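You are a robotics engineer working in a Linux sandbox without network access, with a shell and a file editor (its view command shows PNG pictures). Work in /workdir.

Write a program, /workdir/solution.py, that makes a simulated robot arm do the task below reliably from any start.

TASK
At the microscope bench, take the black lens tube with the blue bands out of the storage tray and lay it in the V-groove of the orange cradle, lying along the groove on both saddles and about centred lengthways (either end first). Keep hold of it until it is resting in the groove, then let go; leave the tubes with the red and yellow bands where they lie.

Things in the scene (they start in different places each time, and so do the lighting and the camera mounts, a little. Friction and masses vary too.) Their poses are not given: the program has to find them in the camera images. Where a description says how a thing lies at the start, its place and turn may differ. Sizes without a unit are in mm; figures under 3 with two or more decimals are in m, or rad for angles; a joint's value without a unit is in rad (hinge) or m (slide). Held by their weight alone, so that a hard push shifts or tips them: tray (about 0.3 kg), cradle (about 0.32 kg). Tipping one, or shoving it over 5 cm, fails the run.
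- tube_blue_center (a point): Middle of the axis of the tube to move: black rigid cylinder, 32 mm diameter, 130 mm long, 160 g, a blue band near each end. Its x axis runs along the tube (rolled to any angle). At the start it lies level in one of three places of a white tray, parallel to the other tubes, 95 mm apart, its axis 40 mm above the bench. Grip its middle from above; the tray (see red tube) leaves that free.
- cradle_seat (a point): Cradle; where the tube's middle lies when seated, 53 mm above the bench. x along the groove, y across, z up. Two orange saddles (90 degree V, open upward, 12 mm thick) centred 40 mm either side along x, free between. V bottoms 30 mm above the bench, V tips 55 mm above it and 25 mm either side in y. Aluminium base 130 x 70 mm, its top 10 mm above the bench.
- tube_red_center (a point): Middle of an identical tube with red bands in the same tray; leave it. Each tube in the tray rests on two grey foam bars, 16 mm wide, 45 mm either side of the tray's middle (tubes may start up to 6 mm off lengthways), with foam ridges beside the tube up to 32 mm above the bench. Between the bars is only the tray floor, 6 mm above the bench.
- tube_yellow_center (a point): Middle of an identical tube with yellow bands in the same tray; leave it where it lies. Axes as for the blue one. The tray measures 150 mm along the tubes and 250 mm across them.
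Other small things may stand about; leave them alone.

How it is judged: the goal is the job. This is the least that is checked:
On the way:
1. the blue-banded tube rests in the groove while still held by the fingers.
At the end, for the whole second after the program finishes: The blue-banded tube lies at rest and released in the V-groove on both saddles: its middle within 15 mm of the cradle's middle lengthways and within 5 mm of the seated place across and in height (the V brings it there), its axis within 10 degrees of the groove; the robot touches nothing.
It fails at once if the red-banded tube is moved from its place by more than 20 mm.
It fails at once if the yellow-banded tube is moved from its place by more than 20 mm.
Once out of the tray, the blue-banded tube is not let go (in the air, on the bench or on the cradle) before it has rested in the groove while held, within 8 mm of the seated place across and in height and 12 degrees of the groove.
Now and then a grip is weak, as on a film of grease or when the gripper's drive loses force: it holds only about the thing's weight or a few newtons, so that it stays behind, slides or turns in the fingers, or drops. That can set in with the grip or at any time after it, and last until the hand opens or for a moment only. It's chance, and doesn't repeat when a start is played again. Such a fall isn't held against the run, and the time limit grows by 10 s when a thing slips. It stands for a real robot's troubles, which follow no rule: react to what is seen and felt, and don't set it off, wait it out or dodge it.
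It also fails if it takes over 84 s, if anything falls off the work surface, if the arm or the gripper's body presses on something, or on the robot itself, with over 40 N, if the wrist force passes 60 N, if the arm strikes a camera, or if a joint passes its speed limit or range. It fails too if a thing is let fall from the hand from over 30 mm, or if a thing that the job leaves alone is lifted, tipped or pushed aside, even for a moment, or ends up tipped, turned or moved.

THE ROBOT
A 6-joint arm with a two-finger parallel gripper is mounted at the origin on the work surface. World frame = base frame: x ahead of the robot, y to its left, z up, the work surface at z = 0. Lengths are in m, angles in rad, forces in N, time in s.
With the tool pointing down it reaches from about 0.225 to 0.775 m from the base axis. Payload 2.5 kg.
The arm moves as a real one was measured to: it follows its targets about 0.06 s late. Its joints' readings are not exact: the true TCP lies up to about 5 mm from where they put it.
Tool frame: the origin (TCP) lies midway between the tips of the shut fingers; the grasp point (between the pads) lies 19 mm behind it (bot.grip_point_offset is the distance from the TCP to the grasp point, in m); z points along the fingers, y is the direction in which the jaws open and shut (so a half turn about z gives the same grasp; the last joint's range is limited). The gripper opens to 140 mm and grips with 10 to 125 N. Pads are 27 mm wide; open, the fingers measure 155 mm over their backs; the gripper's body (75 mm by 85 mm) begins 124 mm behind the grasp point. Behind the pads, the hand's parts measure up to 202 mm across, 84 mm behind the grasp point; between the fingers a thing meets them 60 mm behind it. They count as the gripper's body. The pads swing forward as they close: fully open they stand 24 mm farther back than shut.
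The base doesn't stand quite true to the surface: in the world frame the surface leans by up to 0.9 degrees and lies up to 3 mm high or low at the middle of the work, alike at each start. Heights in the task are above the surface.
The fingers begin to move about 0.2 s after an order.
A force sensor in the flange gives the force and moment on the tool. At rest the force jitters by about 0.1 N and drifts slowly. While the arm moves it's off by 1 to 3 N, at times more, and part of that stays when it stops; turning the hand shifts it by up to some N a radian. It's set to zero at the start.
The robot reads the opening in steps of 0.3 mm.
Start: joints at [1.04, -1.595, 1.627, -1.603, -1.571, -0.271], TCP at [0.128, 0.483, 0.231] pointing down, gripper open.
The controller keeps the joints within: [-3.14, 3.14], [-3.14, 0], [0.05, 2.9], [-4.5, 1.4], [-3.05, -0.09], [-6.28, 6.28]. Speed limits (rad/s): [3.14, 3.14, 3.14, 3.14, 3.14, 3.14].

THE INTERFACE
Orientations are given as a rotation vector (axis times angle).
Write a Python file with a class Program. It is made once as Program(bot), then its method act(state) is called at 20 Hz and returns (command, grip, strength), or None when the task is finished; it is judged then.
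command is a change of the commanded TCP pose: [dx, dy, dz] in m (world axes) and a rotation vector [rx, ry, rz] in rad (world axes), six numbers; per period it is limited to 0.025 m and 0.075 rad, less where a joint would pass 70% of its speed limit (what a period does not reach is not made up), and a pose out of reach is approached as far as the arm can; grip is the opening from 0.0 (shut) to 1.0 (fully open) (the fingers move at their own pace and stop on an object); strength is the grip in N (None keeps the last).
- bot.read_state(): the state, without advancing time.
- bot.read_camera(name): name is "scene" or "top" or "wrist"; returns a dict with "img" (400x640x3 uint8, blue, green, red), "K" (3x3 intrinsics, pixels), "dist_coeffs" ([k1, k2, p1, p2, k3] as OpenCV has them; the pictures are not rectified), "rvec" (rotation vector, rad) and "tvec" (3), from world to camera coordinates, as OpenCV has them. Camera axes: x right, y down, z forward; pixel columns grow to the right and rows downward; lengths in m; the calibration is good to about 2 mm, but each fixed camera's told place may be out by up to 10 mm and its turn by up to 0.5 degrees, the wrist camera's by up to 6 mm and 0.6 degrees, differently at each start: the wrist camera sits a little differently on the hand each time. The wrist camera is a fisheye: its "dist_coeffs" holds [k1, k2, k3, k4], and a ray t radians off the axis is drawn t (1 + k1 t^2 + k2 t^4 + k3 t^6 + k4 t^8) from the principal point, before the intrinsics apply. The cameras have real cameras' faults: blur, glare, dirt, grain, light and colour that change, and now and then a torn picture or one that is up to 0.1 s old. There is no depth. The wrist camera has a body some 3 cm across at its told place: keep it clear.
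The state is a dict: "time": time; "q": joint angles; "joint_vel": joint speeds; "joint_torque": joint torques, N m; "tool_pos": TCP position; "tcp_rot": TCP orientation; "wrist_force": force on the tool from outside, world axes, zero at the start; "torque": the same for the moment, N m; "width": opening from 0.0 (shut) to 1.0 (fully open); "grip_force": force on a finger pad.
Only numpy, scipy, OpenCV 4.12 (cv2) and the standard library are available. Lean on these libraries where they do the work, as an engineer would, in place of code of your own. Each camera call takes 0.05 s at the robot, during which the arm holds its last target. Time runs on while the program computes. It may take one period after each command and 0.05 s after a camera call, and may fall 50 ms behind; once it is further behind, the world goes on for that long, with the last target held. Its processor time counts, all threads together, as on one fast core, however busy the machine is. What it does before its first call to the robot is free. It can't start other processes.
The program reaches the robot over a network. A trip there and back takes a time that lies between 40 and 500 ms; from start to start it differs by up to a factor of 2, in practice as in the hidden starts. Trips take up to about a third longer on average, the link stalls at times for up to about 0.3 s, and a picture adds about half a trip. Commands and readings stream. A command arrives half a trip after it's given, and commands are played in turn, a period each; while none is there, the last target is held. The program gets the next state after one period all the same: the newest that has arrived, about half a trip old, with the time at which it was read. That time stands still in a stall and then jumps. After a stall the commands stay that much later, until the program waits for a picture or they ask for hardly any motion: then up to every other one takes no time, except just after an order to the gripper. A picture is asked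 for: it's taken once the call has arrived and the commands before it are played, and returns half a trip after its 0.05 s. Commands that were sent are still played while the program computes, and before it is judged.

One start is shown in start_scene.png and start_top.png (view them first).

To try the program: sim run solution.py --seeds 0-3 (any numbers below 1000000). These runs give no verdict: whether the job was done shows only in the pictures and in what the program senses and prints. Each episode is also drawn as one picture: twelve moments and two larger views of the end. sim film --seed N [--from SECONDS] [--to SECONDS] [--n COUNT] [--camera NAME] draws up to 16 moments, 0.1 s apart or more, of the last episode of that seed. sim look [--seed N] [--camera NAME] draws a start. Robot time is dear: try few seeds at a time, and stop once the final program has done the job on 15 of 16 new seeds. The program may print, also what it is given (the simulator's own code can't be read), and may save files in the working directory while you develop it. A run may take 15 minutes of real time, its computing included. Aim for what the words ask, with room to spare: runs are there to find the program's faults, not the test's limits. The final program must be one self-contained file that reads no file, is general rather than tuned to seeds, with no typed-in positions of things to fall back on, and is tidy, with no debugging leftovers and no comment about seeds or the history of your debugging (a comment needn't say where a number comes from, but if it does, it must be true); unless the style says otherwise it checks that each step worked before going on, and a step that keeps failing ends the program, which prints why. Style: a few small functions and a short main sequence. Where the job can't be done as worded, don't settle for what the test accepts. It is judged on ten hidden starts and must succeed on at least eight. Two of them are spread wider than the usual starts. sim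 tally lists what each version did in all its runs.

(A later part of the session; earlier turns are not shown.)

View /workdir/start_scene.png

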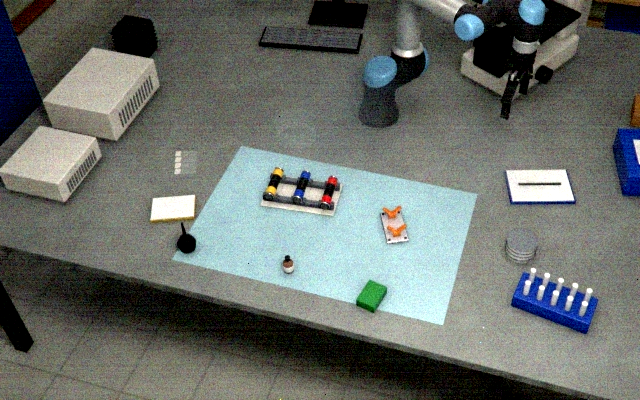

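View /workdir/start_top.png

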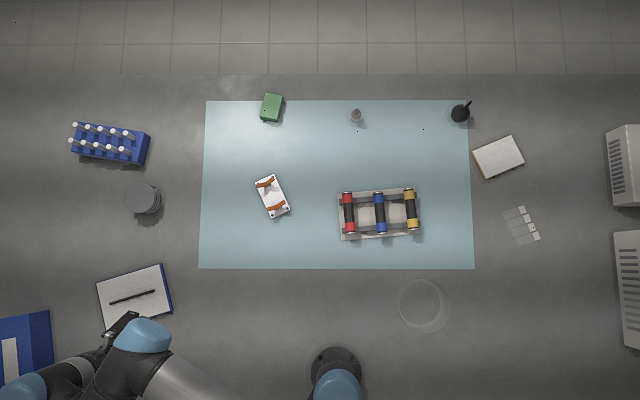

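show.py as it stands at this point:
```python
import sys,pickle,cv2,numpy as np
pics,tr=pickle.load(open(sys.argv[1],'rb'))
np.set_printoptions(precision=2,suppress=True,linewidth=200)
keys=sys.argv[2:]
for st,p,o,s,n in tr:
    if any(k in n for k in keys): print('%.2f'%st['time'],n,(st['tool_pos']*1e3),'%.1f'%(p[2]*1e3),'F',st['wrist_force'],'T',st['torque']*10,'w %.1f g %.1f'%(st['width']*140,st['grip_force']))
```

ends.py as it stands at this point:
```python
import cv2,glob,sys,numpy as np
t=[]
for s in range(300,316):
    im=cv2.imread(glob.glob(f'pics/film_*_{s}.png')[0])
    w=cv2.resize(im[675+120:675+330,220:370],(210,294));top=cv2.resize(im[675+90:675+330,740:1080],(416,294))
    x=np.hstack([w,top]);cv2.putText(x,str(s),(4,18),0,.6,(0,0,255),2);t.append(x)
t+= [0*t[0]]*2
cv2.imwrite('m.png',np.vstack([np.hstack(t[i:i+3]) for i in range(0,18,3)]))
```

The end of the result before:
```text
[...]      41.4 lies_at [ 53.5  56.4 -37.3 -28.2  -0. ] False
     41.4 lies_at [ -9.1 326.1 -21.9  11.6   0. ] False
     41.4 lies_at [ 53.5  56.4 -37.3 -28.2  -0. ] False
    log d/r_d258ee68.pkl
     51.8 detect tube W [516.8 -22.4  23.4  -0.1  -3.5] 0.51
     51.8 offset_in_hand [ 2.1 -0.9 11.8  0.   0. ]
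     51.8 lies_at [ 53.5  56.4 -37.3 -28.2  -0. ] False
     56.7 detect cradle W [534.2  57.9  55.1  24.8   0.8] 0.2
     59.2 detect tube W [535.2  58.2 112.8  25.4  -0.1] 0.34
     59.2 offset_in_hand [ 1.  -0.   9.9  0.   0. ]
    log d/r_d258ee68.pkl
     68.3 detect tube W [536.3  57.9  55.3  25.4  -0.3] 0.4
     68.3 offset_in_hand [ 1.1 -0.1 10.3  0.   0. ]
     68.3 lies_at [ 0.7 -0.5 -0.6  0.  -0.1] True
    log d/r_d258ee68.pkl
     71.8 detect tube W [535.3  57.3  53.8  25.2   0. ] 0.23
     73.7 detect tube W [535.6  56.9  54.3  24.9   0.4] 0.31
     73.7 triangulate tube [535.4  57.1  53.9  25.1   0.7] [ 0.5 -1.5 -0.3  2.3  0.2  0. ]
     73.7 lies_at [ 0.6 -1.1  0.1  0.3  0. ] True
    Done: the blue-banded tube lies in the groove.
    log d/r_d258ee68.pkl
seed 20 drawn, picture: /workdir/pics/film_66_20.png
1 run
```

```bash
cd /workdir; python3 show.py d/r_d258ee68.pkl reach_for grip | awk '($1>34.3&&$1<36.5)||($1>48.5&&$1<52)' | awk 'NR%4==0' | cut -c1-140; sim tally | tail -2
```

```text
34.51 reach_for/feel_down [513.53 -21.29  18.26] 15.8 F [ 5.78 -2.65  0.04] T [-0.58 -0.49  1.35] w 41.1 g 0.0
34.71 reach_for/feel_down [513.5  -21.28  17.26] 14.8 F [ 5.95 -2.48  0.77] T [-0.56 -0.5   1.34] w 41.1 g 0.0
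34.91 reach_for/feel_down [513.54 -21.29  16.36] 13.9 F [ 5.11 -3.16  0.94] T [-0.59 -0.37  1.26] w 41.1 g 0.0
35.11 reach_for/feel_down [513.61 -21.33  14.97] 12.5 F [ 4.96 -3.14  3.67] T [-0.38  1.02  1.51] w 41.1 g 1.0
35.31 reach_for/feel_down [513.74 -21.38  14.52] 12.0 F [ 4.57 -3.34  6.02] T [-0.09  3.02  1.69] w 41.1 g 1.9
35.50 reach_for/move [514.02 -21.49  13.34] 12.5 F [ 4.39 -3.23 11.16] T [0.72 5.63 2.14] w 41.1 g 3.9
35.71 reach_for/move [513.63 -21.36  12.36] 15.2 F [ 7.25 -3.35  0.49] T [-1.48 -1.53  1.41] w 41.1 g 0.3
48.54 reach_for/feel_down [513.47 -21.28  19.73] 17.2 F [ 4.99 -2.58  0.85] T [-0.65 -0.36  1.29] w 41.1 g 0.0
48.73 reach_for/feel_down [513.49 -21.28  18.59] 16.1 F [ 5.12 -2.93  0.07] T [-0.61 -0.3   1.33] w 41.1 g 0.0
48.93 reach_for/feel_down [513.46 -21.27  17.32] 14.8 F [ 5.05 -2.59  0.59] T [-0.71 -0.36  1.14] w 41.1 g 0.0
49.14 reach_for/feel_down [513.5  -21.28  16.62] 14.1 F [ 5.34 -3.11  1.09] T [-0.68 -0.37  1.19] w 41.1 g 0.0
49.33 reach_for/feel_down [513.47 -21.28  15.03] 12.5 F [ 5.6  -2.38  0.33] T [-0.49 -0.5   1.33] w 41.1 g 0.0
49.53 reach_for/feel_down [513.49 -21.28  14.51] 12.0 F [ 6.49 -1.96  0.64] T [-0.52 -0.36  1.4 ] w 41.1 g 0.0
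49.74 reach_for/feel_down [513.5  -21.3   12.86] 10.4 F [ 6.36 -1.25  1.02] T [-0.85 -0.76  1.49] w 41.1 g 0.2
49.94 reach_for/feel_down [513.54 -21.33  12.19] 9.7 F [ 6.34 -1.91  1.07] T [-1.23 -0.8   1.3 ] w 41.1 g 0.2
50.14 reach_for/feel_down [513.62 -21.39  11.02] 8.5 F [ 6.74 -1.85  1.48] T [-1.88 -1.04  1.31] w 41.1 g 0.5
50.34 reach_for/feel_down [513.6  -21.38   9.9 ] 8.0 F [ 6.32 -2.57  1.69] T [-2.05 -1.17  1.25] w 41.1 g 0.6
50.54 reach_for/feel_down [513.62 -21.39   9.11] 8.0 F [ 5.78 -2.87  1.41] T [-1.89 -0.96  1.3 ] w 41.1 g 0.5
50.74 grip/set_fingers [513.53 -21.34   8.02] 8.0 F [ 5.85 -2.57  0.68] T [-1.59 -1.05  1.24] w 41.1 g 0.2
50.93 grip/set_fingers [513.54 -21.34   8.05] 8.0 F [ 5.79 -2.58  0.95] T [-1.4  -1.01  1.22] w 41.1 g 0.2
51.14 grip/set_fingers [513.53 -21.34   8.04] 8.0 F [ 5.83 -2.59  0.98] T [-1.47 -0.91  1.29] w 41.1 g 0.2
51.34 grip/set_fingers [513.62 -21.38   8.15] 8.0 F [ 5.46 -2.7   3.38] T [-1.86  0.29  1.37] w 30.1 g 25.6
51.54 grip/see_in_hand/spot/look/wait [513.63 -21.37   8.16] 8.0 F [ 5.53 -2.52  3.41] T [-1.72  0.11  1.44] w 30.1 g 25.6
51.74 grip/see_in_hand/spot/look/wait [513.63 -21.38   8.16] 8.0 F [ 5.57 -2.73  3.54] T [-1.86  0.11  1.37] w 30.1 g 25.6
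version 26, dev.py: 1 runs, on seeds 20; peak wrist force 20 N, highest fall 33 mm, largest shift of a thing to be left alone 1 mm
The program as it stands hasn't run.
```

```bash
cd /workdir; sed -n '1,52p;128,142p;205,262p' solution.py; sed -n '/^class Program/,$p' solution.py; awk 'length>115' solution.py; wc -l solution.py
```

```text
"""Move the blue-banded lens tube from its tray into the V-groove of the orange cradle.

Both things are found by fitting a model to their coloured parts (two blue bands, two orange
saddles): roughly with a fixed camera, then closely with the wrist camera, whose mount is
calibrated from two looks at the cradle half a turn apart. The tube is lowered until the
groove bears it, and let go only if it then lies at the seat. A lost tube is fetched again.

A pose is [x, y, z, yaw, pitch], with its x axis along the tube or the groove. The hand's
pose is that of the TCP, pointing down at zero pitch. Units are m, rad, N and s.
"""
import itertools
from collections import deque, namedtuple

import cv2
import numpy as np
from scipy.optimize import least_squares
from scipy.spatial.transform import Rotation

PERIOD = 0.05
FULL_OPENING = 0.140
REACH = (0.24, 0.765)
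TUBE_RADIUS = 0.016
HEIGHT = {"tube": 0.040, "cradle": 0.053}   # of the tube's axis in the tray and in the groove

LOOK_HEIGHT = 0.125      # of the TCP, for wrist pictures
STEREO_BASE = 0.12       # between the two looks at the tube
CARRY_HEIGHT = 0.112     # of the tube's axis
CARRY_SPEED, CARRY_SPIN = 0.12, 0.8     # low, so that a tube that slips out does not roll far
TIP_HEIGHT = 0.008       # least height of the fingertips
WIDE_OPENING = 0.056     # leaves room on both sides of each finger in the tray
NARROW_OPENING = 0.041   # for a fallen tube, which may lie close to other things
GRIP = 25.0
TOUCH_FORCE = 6.0        # stops the fingers on an obstacle
SEATING_FORCE = 9.0      # enough to turn a slightly tilted tube in the fingers onto both saddles
LEAD, GENTLE_LEAD = 0.0025, 0.0015      # when feeling down; the arm yields about 1 mm to 14 N
LEAST_TILT, CLEAR_TILT = 0.05, 0.12     # smaller tilts are within the error of two pictures, and of one
TRIES = 5
TOLERANCE = np.array([0.009, 0.004, 0.0075, 0.09, 0.12])   # along, across, up, yaw, pitch
IN_GRIP = np.array([1, 0, 1, 0, 1])     # of those five, the ones that the fingers do not fix

# The coloured parts, about the tube's middle, as fitted to pictures: these shapes with a rim of BLUR pixels.
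BLUR = 0.63
BAND = np.array([[x, 0.0144 * np.sin(a), TUBE_RADIUS - 0.0144 * (1 - np.cos(a))]     # seen from +z
                 for x in (0.0313, 0.0548) for a in np.linspace(-1.29, 1.29, 13)])
SADDLE = np.array([[x, side * y, z] for x in (0.0355, 0.0445) for side in (-1, 1)
                   for y, z in ((0.025, 0.0), (0.0286, -0.0036), (0.008, -0.042))])
DIRECTIONS = np.array([(np.cos(a), np.sin(a)) for a in np.arange(16) * np.pi / 8])
COLOUR_THRESHOLDS = (16, 30, 55, 9)     # tried in turn, as pictures may be tinted or washed out
MAX_MISFIT = 1.5         # mean distance between model and outline, in pixels
GOOD_MISFIT = 0.9        # the same, for a picture to measure from

Sighting = namedtuple("Sighting", "view outlines pose misfit")
            return self.axes, self.eye
        return self.axes @ cv2.Rodrigues(mount[3:])[0], self.eye + self.axes @ mount[:3]


def colour_scores(view, thing):
    """Maps of how orange (cradle) or how blue (tube) each pixel is, the usually better one first."""
    blue, green, red = cv2.split(cv2.GaussianBlur(view.img.astype(np.float32), (0, 0), 0.7))
    scores = [red - blue] if thing == "cradle" else [blue - np.maximum(green, red)]
    if view.on_wrist:       # for overexposed bands, and for saddles on a warm background
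        scores.append(red - green if thing == "cradle" else blue - red)
    return [cv2.morphologyEx(s, cv2.MORPH_CLOSE, np.ones((5, 5))) for s in scores]   # bridges glossy streaks


def patch_outlines(view, score, threshold):
    """Outlines, as rays, of the strongest patches of colour."""
    pose = robust_fit(lambda p: np.r_[errors(p), (p[2] - start[2]) / spread, p[4] / 0.03], start)
    return Sighting(view, pair, pose, abs(errors(pose)).mean())


def detect(view, thing, mount, height, yaw):
    """The pair of patches that looks most like the thing at about that height, or None."""
    found = []
    for threshold, score in itertools.product(COLOUR_THRESHOLDS, colour_scores(view, thing)):
        pairs = likely_pairs(view, patch_outlines(view, score, threshold), mount, height, yaw)
        fits = (fit_pair(view, thing, mount, pair, start) for pair, start in itertools.islice(pairs, 12))
        found += [s for s in fits if s.misfit < MAX_MISFIT and abs(s.pose[2] - height) < 0.05]
        if any(s.misfit < GOOD_MISFIT for s in found):
            break
    return min(found, key=lambda s: s.misfit, default=None)


def triangulate(thing, sightings, mount, calibrate=False):
    """The pose, and if asked the camera mount, that explain several wrist pictures."""
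    start = sightings[0].pose
    pairs = [s.outlines if np.cos(s.pose[3] - start[3]) > 0 else s.outlines[::-1] for s in sightings]

    def errors(pose, mount):
        return np.concatenate([outline_errors(thing, pose, s.view, pair, mount)
                               for s, pair in zip(sightings, pairs)])

    if calibrate:
        spread = np.repeat([0.003, 0.005], 3)
        x = robust_fit(lambda x: np.r_[errors(np.r_[x[:4], 0], x[4:]), x[4:] / spread], np.r_[start[:4], mount])
        pose, mount = np.r_[x[:4], 0], x[4:]
    else:
        pose = robust_fit(lambda p: errors(p, mount), start)
    if abs(errors(pose, mount)).mean() > GOOD_MISFIT:
        raise Failure(f"the pictures of the {thing} disagree")
    return pose, mount


def offset_in_hand(sighting, hand, mount, pitch):
    """Where the tube is between the fingers, which fix its yaw and may hide part of a band.

    One picture shows pitch poorly, so the known pitch is kept unless the tube has clearly turned."""
    def errors(place, pitch):
        pose = compose(hand, np.r_[place, 0, pitch])
        return outline_errors("tube", pose, sighting.view, sighting.outlines, mount)

    free = robust_fit(lambda x: errors(x[:3], x[3]), np.delete(relative(sighting.pose, hand), 3))
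    if abs(free[3] - pitch) > CLEAR_TILT:
        return np.insert(free, 3, 0)
    return np.r_[robust_fit(lambda place: errors(place, pitch), free[:3]), 0, pitch]


# ---------------------------------------------------------------- the arm

class Arm:
    """Motions, as generators that yield one change of the commanded pose per period."""

    def __init__(self, bot):
        self.bot = bot
        self.opening = FULL_OPENING
class Program:
    def __init__(self, bot):
        self.arm = Arm(bot)
        self.grasp_offset = bot.grip_point_offset
        self.parking = self.arm.pose
        self.mount = np.zeros(6)    # correction of the wrist camera's told place and turn
        self.slot = None            # pose of the tube in the tray
        self.seat = None            # pose of the tube in the groove
        self.held = None            # offset of the tube from the hand
        self.bias = None            # what the wrist camera misjudges that offset by
        self.steps = self.main()

    def act(self, state):
        self.arm.sense(state)
        try:
            return next(self.steps), self.arm.opening / FULL_OPENING, GRIP
        except StopIteration:
            print("Done: the blue-banded tube lies in the groove.")
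        except Failure as why:
            print(f"Giving up: {why}.")
        return None

    def main(self):
        cradle = yield from self.search("cradle")
        tube = yield from self.search("tube")
        yield from self.measure_cradle(cradle)
        for attempt in range(TRIES):
            try:
                if attempt:
                    tube = yield from self.recover()
                if not self.arm.holds_tube():
                    tube = yield from self.measure_tube(tube)
                    yield from self.reach_for(tube)
                    yield from self.grip(tube)
                if not lies_at(compose(self.arm.pose, self.held), self.seat):
                    yield from self.carry()
                yield from self.lay_down()
                return (yield from self.release())
            except Failure as why:
                print(f"Try {attempt + 1} failed at {self.arm.state['time']:.0f} s: {why}.")
        raise Failure(f"{TRIES} tries failed")

    def spot(self, thing, cameras, height):
        """The first sighting of a thing in pictures from these cameras, or None."""
        for camera in cameras:
            view = yield from self.arm.look(camera)
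            seen = detect(view, thing, self.mount, height, self.arm.pose[3])
            if seen:
                return seen
        return None

    def search(self, thing, first=("top", "top")):
        """A thing's rough pose: seen from where the arm is, from high up, or with the arm aside."""
        overview = np.array([np.mean(REACH) - STEREO_BASE, 0, 0.3, 0, 0])
        stations = (self.arm.pose, first), (overview, ["wrist"] * 2), (self.parking, ["top", "scene"] * 2)
        for hand, cameras in stations:
            yield from self.arm.move(hand)
            seen = yield from self.spot(thing, cameras, HEIGHT[thing])
            if seen:
                return seen.pose
        raise Failure(f"no camera sees the {thing}")

    def sight(self, thing, hand, height):
        """A close sighting from a hand pose, or from near it if glare or dirt is in the way."""
        for along, across in ((0, 0), (-0.045, 0.02), (-0.07, -0.04)):
            yield from self.arm.move(within_reach(compose(hand, (along, across, 0, 0, 0))))
            seen = yield from self.spot(thing, ["wrist"], height)
            if seen and seen.misfit < GOOD_MISFIT:
                return seen
        raise Failure(f"the wrist camera does not see the {thing}")

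    def measure_cradle(self, rough):
        """Find the seat and the wrist camera's mount from two looks half a turn apart."""
        for _ in range(TRIES):
            try:
                first = yield from self.sight("cradle", above(rough) + (0, 0, 0, np.pi, 0), HEIGHT["cradle"])
                hand = level_at(facing(first.pose, above(rough)[3]), LOOK_HEIGHT)
                second = yield from self.sight("cradle", hand, HEIGHT["cradle"])
                self.seat, self.mount = triangulate("cradle", (first, second), self.mount, calibrate=True)
                return
            except Failure as why:
                print(f"Measuring the cradle failed: {why}.")
                rough = yield from self.search("cradle")
        raise Failure("the cradle cannot be measured")

    def measure_tube(self, rough):
        """The tube's pose from two looks along it."""
        first = yield from self.sight("tube", compose(above(rough), (-STEREO_BASE, 0, 0, 0, 0)), rough[2])
        hand = level_at(facing(first.pose, self.arm.pose[3]), LOOK_HEIGHT)
        second = yield from self.sight("tube", hand, first.pose[2])
        tube, _ = triangulate("tube", (first, second), self.mount)
        if abs(tube[4]) < LEAST_TILT:
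            tube = level_at(tube, tube[2])
        if self.slot is None:
            self.slot = tube
        return tube

    def reach_for(self, tube):
        """Bring the fingers down round the tube's middle; by feel if it has fallen somewhere."""
        arm = self.arm
        if not REACH[0] < np.hypot(*tube[:2]) < REACH[1]:
            raise Failure("the tube is out of reach")
        to_seat = relative(self.seat, tube)
        if np.hypot(*to_seat[:2]) < 0.06:       # keep the fingers between the saddles
            tube = compose(tube, (np.clip(to_seat[0], -0.014, 0.014), 0, 0, 0, 0))
        if lies_at(tube, self.seat):            # it fell into the groove and shows where that now is
            self.seat = level_at(tube, tube[2])
        grasp = level_at(facing(tube, arm.pose[3]), max(tube[2] - self.grasp_offset, TIP_HEIGHT))
        clear = lies_at(tube, self.slot) or lies_at(tube, self.seat)
        arm.opening = WIDE_OPENING if clear else NARROW_OPENING
        yield from arm.move(level_at(grasp, LOOK_HEIGHT - 0.015))
        if clear:
            return (yield from arm.move(grasp, speed=0.08))
        yield from arm.move(level_at(grasp, max(tube[2] + TUBE_RADIUS, HEIGHT["tube"])), speed=0.08)
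        if (yield from arm.feel_down(grasp[2], TOUCH_FORCE)):
            yield from arm.move(level_at(grasp, arm.state["tool_pos"][2] + 0.002))
        if arm.pose[2] > tube[2] - 0.003:
            raise Failure("something is in the fingers' way")

    def see_in_hand(self):
        """The held tube's offset from the hand as the wrist camera shows it, or None."""
        expected = compose(self.arm.pose, self.held)
        seen = yield from self.spot("tube", ["wrist"], expected[2])
        self.arm.expect_tube()
        if seen and np.linalg.norm(seen.pose[:3] - expected[:3]) < 0.05:
            return offset_in_hand(seen, self.arm.measured_pose(), self.mount, self.held[4])
        return None

    def grip(self, tube):
        """Shut the fingers on the tube and note how it looks in the hand.

        A weak grip is taken anew, but only in the tray: elsewhere the tube is not to be let go."""
        arm = self.arm
        self.held = relative(tube, arm.pose) * IN_GRIP
        for _ in range(TRIES):
            yield from arm.set_fingers(0.0)
            seen = yield from self.see_in_hand()
            self.bias = None if seen is None else seen - self.held
            if arm.state["grip_force"] > GRIP / 2 or not lies_at(tube, self.slot):
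                return
            print("The grip is weak; gripping again.")
            yield from arm.set_fingers(WIDE_OPENING)
        raise Failure("the grip stays weak")

    def check_hold(self):
        """Make sure that the tube is still held, and note it if it has moved in the fingers."""
        seen = yield from self.see_in_hand()
        if seen is None or self.bias is None:
            return
        now = seen - self.bias
        if np.any(abs(now - self.held)[IN_GRIP == 1] > (0.003, 0.003, LEAST_TILT)):
            self.held = now * IN_GRIP

    def check_cradle(self):
        """Look past the held tube at the cradle, and follow it if it has been knocked."""
        hand = compose(level_at(facing(self.seat, self.arm.pose[3]), LOOK_HEIGHT), (-STEREO_BASE, 0.06, 0, 0, 0))
        yield from self.arm.move(within_reach(hand), CARRY_SPEED, CARRY_SPIN)
        seen = yield from self.spot("cradle", ["wrist"], self.seat[2])
        if seen and seen.misfit < GOOD_MISFIT:
            _, eye = seen.view.placed(self.mount)
            self.seat = np.r_[at_height(eye, seen.pose[:3] - eye, self.seat[2]), seen.pose[3], 0]

    def carry(self):
        """Lift the tube and bring it over the groove."""
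        arm = self.arm
        yield from arm.move(level_at(arm.pose, max(CARRY_HEIGHT - self.held[2], arm.pose[2])), speed=0.08)
        yield from arm.settle()
        arm.expect_tube()
        if np.linalg.norm(arm.pose[:2] - self.seat[:2]) < 0.17:     # it fell there, or would not seat
            yield from self.check_cradle()
        over_groove = level_at(facing(self.seat, arm.pose[3]), CARRY_HEIGHT)
        yield from arm.move(hand_for(over_groove, self.held), CARRY_SPEED, CARRY_SPIN)
        yield from self.check_hold()
        yield from arm.move(hand_for(over_groove, self.held), CARRY_SPEED, CARRY_SPIN)

    def lay_down(self):
        """Lower the tube until the groove bears it, and check that it lies there."""
        arm = self.arm
        goal = hand_for(facing(self.seat, arm.pose[3]), self.held)
        over_fallen_tube = self.seat[2] + TUBE_RADIUS + 0.005     # the fingertips go by feel below this
        start = max(min(arm.pose[2], over_fallen_tube), goal[2] + 0.007)
        yield from arm.move(np.r_[goal[:2], start, goal[3:]], speed=0.06)
        felt = yield from arm.feel_down(goal[2] - 0.010, SEATING_FORCE, gentle_below=goal[2] + 0.007)
        depth = self.held[2]
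        yield from self.check_hold()
        pushed_up = self.held[2] > depth + 0.003        # a weak grip gives way before the force is felt
        tube = compose(arm.measured_pose(), self.held)
        if not ((felt or pushed_up) and lies_at(tube, self.seat)):
            raise Failure("the tube does not rest in the groove")
        self.seat = level_at(self.seat, tube[2])

    def release(self):
        """Let go, draw back, and check the result."""
        gripped = self.held[2] > 0.003
        yield from self.arm.set_fingers(WIDE_OPENING)
        yield from self.arm.move(level_at(self.arm.pose, LOOK_HEIGHT), speed=0.15)
        if not gripped:
            raise Failure("the tube slid off the fingertips before it lay in the groove")
        self.arm.opening = FULL_OPENING
        tube = yield from self.measure_tube(self.seat)
        if not lies_at(tube, self.seat):
            raise Failure("the tube did not stay in the groove")

    def recover(self):
        """Unless the tube is still held, draw back and return its rough pose."""
        arm = self.arm
        if arm.holds_tube():
            return None
        arm.opening = max(arm.opening, NARROW_OPENING)
        yield from arm.move(level_at(arm.pose, LOOK_HEIGHT), speed=0.12)
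        arm.opening = FULL_OPENING
        return (yield from self.search("tube", first=("wrist", "top")))
571 solution.py
```

```bash
cd /workdir; sed -i "s/# enough to turn a slightly tilted tube in the fingers onto both saddles/# well above the tube's weight, to bed it down in the groove/" solution.py; sim run solution.py --seeds 400-415 | grep -v drawn; sed -i 's/range(300,316)/range(400,416)/' ends.py; python3 ends.py; sim tally | tail -3
```

View /workdir/m.png

```text
seed 400: ran (48.85 s, 0.2 s of it while the program computed)
  peaks (forces smoothed over 0.04 s; joint_speed as a share of its limit): {'wrist_N': 20.29, 'joint_speed': 0.49}
  printed:
    Done: the blue-banded tube lies in the groove.
seed 401: ran (43.73 s)
  peaks (forces smoothed over 0.04 s; joint_speed as a share of its limit): {'wrist_N': 14.37, 'joint_speed': 0.49}
  printed:
    Done: the blue-banded tube lies in the groove.
seed 402: ran (45.14 s, 0.52 s of it while the program computed)
  peaks (forces smoothed over 0.04 s; joint_speed as a share of its limit): {'wrist_N': 15.68, 'joint_speed': 0.57}
  printed:
    Done: the blue-banded tube lies in the groove.
seed 403: ran (43.35 s, 0.22 s of it while the program computed)
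  peaks (forces smoothed over 0.04 s; joint_speed as a share of its limit): {'wrist_N': 19.77, 'joint_speed': 0.6}
  printed:
    Done: the blue-banded tube lies in the groove.
seed 404: ran (44.19 s, 0.53 s of it while the program computed)
  peaks (forces smoothed over 0.04 s; joint_speed as a share of its limit): {'wrist_N': 17.27, 'joint_speed': 0.49}
  printed:
    Done: the blue-banded tube lies in the groove.
seed 405: ran (45.1 s, 0.49 s of it while the program computed)
  peaks (forces smoothed over 0.04 s; joint_speed as a share of its limit): {'wrist_N': 21.74, 'joint_speed': 0.53}
  printed:
    Done: the blue-banded tube lies in the groove.
seed 406: ran (46.6 s, 0.31 s of it while the program computed)
  peaks (forces smoothed over 0.04 s; joint_speed as a share of its limit): {'wrist_N': 14.93, 'joint_speed': 0.49}
  printed:
    Done: the blue-banded tube lies in the groove.
seed 407: ran (49.03 s, 1.03 s of it while the program computed)
  peaks (forces smoothed over 0.04 s; joint_speed as a share of its limit): {'wrist_N': 21.46, 'joint_speed': 0.55}
  printed:
    Try 1 failed at 19 s: the tube is not between the fingers.
    Done: the blue-banded tube lies in the groove.
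seed 408: ran (49.25 s, 0.3 s of it while the program computed)
  peaks (forces smoothed over 0.04 s; joint_speed as a share of its limit): {'wrist_N': 21.12, 'joint_speed': 0.55}
  printed:
    Done: the blue-banded tube lies in the groove.
seed 409: ran (40.14 s, 0.15 s of it while the program computed)
  peaks (forces smoothed over 0.04 s; joint_speed as a share of its limit): {'wrist_N': 16.45, 'joint_speed': 0.52}
  printed:
    Done: the blue-banded tube lies in the groove.
seed 410: ran (46.12 s, 0.26 s of it while the program computed)
  peaks (forces smoothed over 0.04 s; joint_speed as a share of its limit): {'wrist_N': 19.41, 'joint_speed': 0.51}
  printed:
    Done: the blue-banded tube lies in the groove.
seed 411: ran (48.15 s, 0.82 s of it while the program computed)
  peaks (forces smoothed over 0.04 s; joint_speed as a share of its limit): {'wrist_N': 17.29, 'joint_speed': 0.59}
  printed:
    The grip is weak; gripping again.
    Done: the blue-banded tube lies in the groove.
seed 412: ran (53.81 s, 0.34 s of it while the program computed)
  peaks (forces smoothed over 0.04 s; joint_speed as a share of its limit): {'wrist_N': 4.45, 'joint_speed': 0.46}
  printed:
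    Done: the blue-banded tube lies in the groove.
seed 413: ran (39.83 s, 0.64 s of it while the program computed)
  peaks (forces smoothed over 0.04 s; joint_speed as a share of its limit): {'wrist_N': 15.24, 'joint_speed': 0.41}
  printed:
    Done: the blue-banded tube lies in the groove.
seed 414: ran (49.4 s, 0.47 s of it while the program computed)
  peaks (forces smoothed over 0.04 s; joint_speed as a share of its limit): {'wrist_N': 17.56, 'joint_speed': 0.48}
  printed:
    Done: the blue-banded tube lies in the groove.
seed 415: ran (75.52 s, 2.06 s of it while the program computed)
  peaks (forces smoothed over 0.04 s; joint_speed as a share of its limit): {'wrist_N': 17.85, 'joint_speed': 0.53}
  printed:
    Try 1 failed at 43 s: the tube does not rest in the groove.
    Done: the blue-banded tube lies in the groove.
16 run
version 25, dev.py: 1 runs, on seeds 312; peak wrist force 17 N, highest fall 0 mm, largest shift of a thing to be left alone 0 mm
version 26, dev.py: 1 runs, on seeds 20; peak wrist force 20 N, highest fall 33 mm, largest shift of a thing to be left alone 1 mm
version 27, solution.py as it stands: 16 runs, on seeds 400-415; peak wrist force 22 N, highest fall 0 mm, largest shift of a thing to be left alone 0 mm
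```

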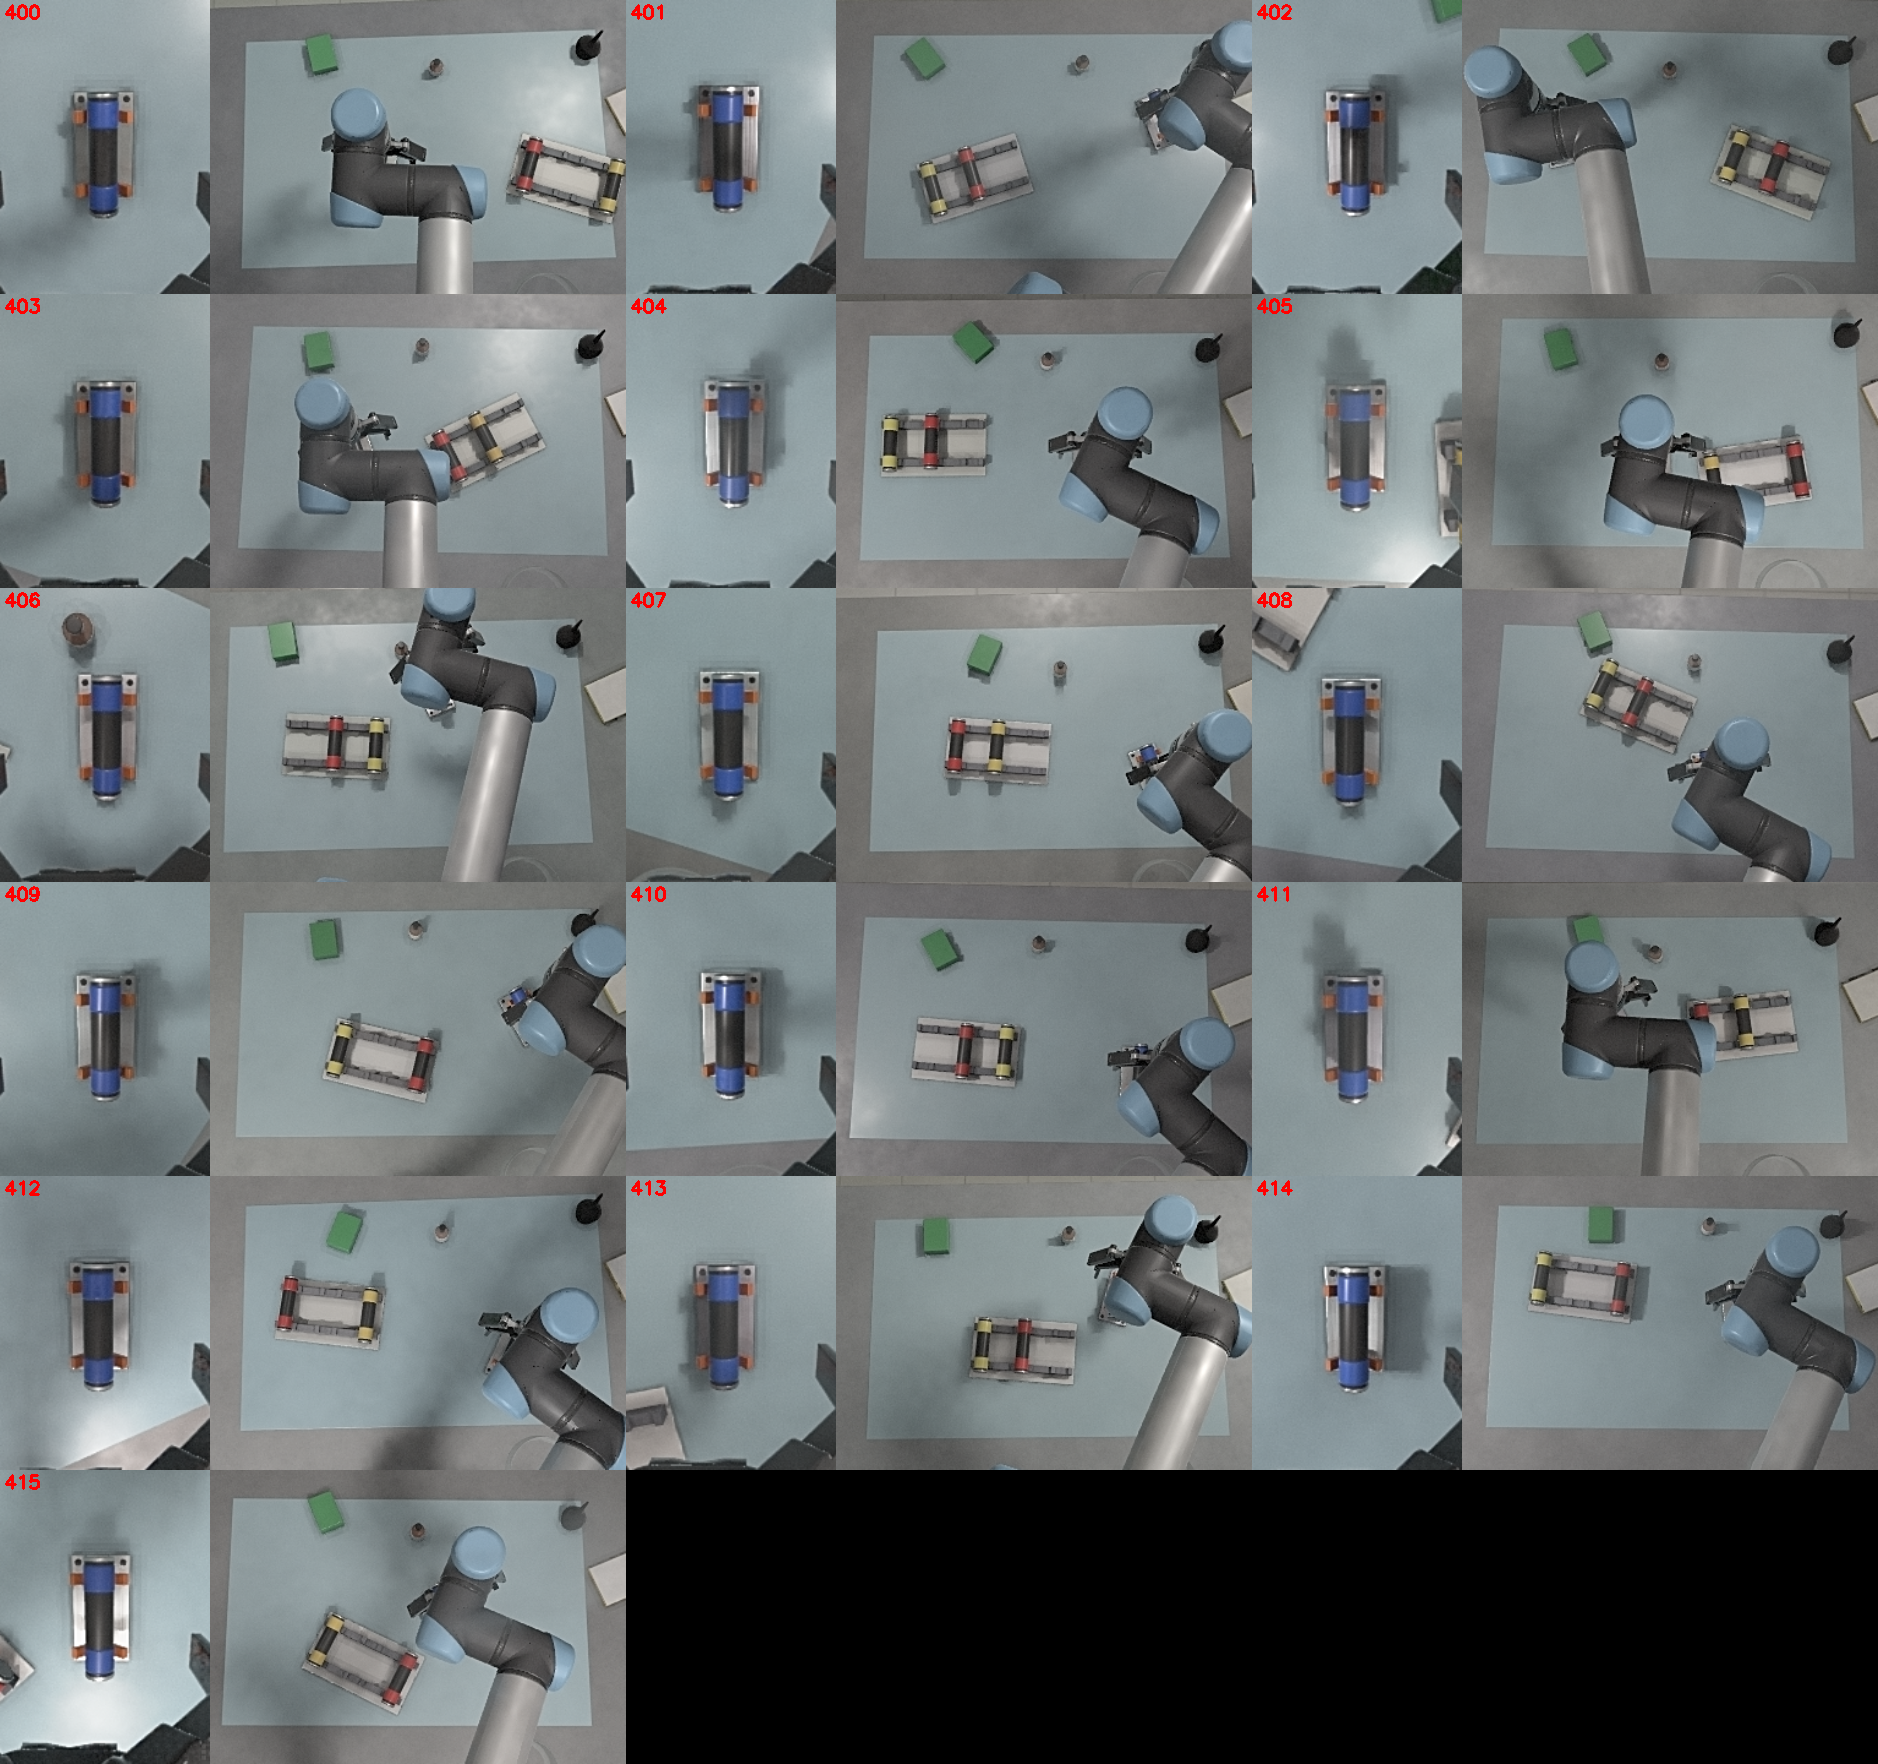

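```bash
cd /workdir; a=$(sim film --seed 415 --from 16 --to 72 --n 16 --camera wrist | awk '{print $2}'); b=$(sim film --seed 412 --from 34 --to 49 --n 16 --camera wrist| awk '{print $2}'); python3 - $a $b <<'E'
import cv2,sys,numpy as np
rows=[]
for f in sys.argv[1:]:
    im=cv2.imread(f);t=[]
    for r in range(4):
        for c in range(4):
            x=im[r*225:(r+1)*225,c*300:(c+1)*300];y=cv2.resize(x[75:175,115:175],None,fx=3.8,fy=3.8,interpolation=cv2.INTER_CUBIC);y[:16,:90]=x[:16,:90];t.append(y)
    rows+=[np.hstack(t[:8]),np.hstack(t[8:])]
cv2.imwrite('m.png',np.vstack(rows))
E
```

View /workdir/m.png

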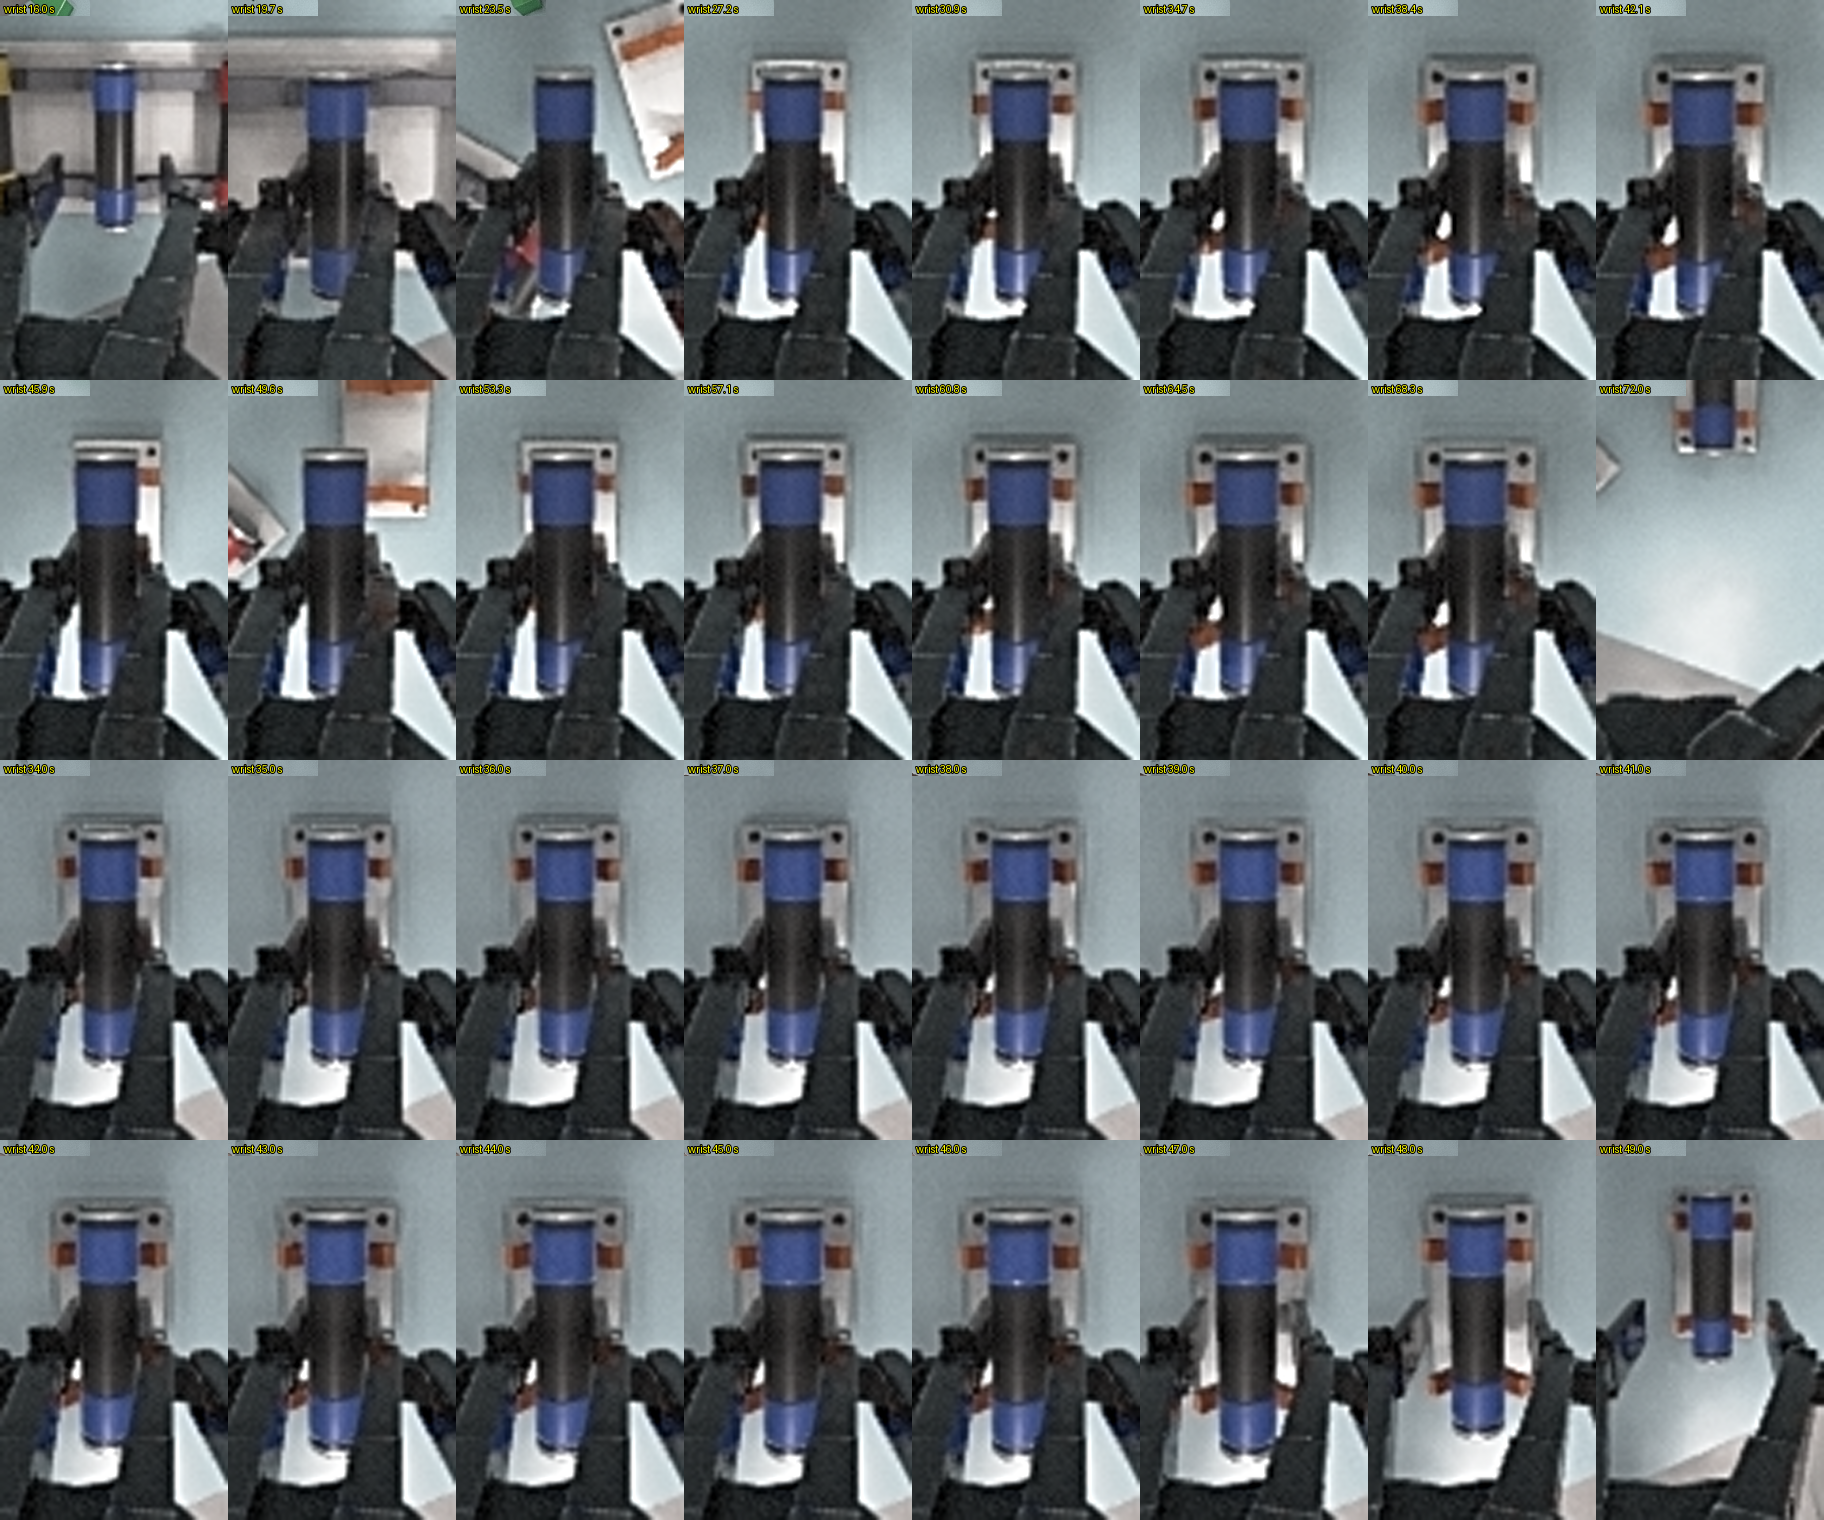

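```bash
cd /workdir; rm -rf L d __pycache__ cal.py dev.py ends.py ev.py hook.py ih.py inj.py mont.py off.py plot.py probe.py probe2.py show.py sweep.py v20.py vis.py z.py z2.py z3.py z4.py o*.txt m.png m2.png f309.png; ls; sim tally | tail -1
```

```text
pics
solution.py
start_scene.png
start_top.png
version 27, solution.py as it stands: 16 runs, on seeds 400-415; peak wrist force 22 N, highest fall 0 mm, largest shift of a thing to be left alone 0 mm
```

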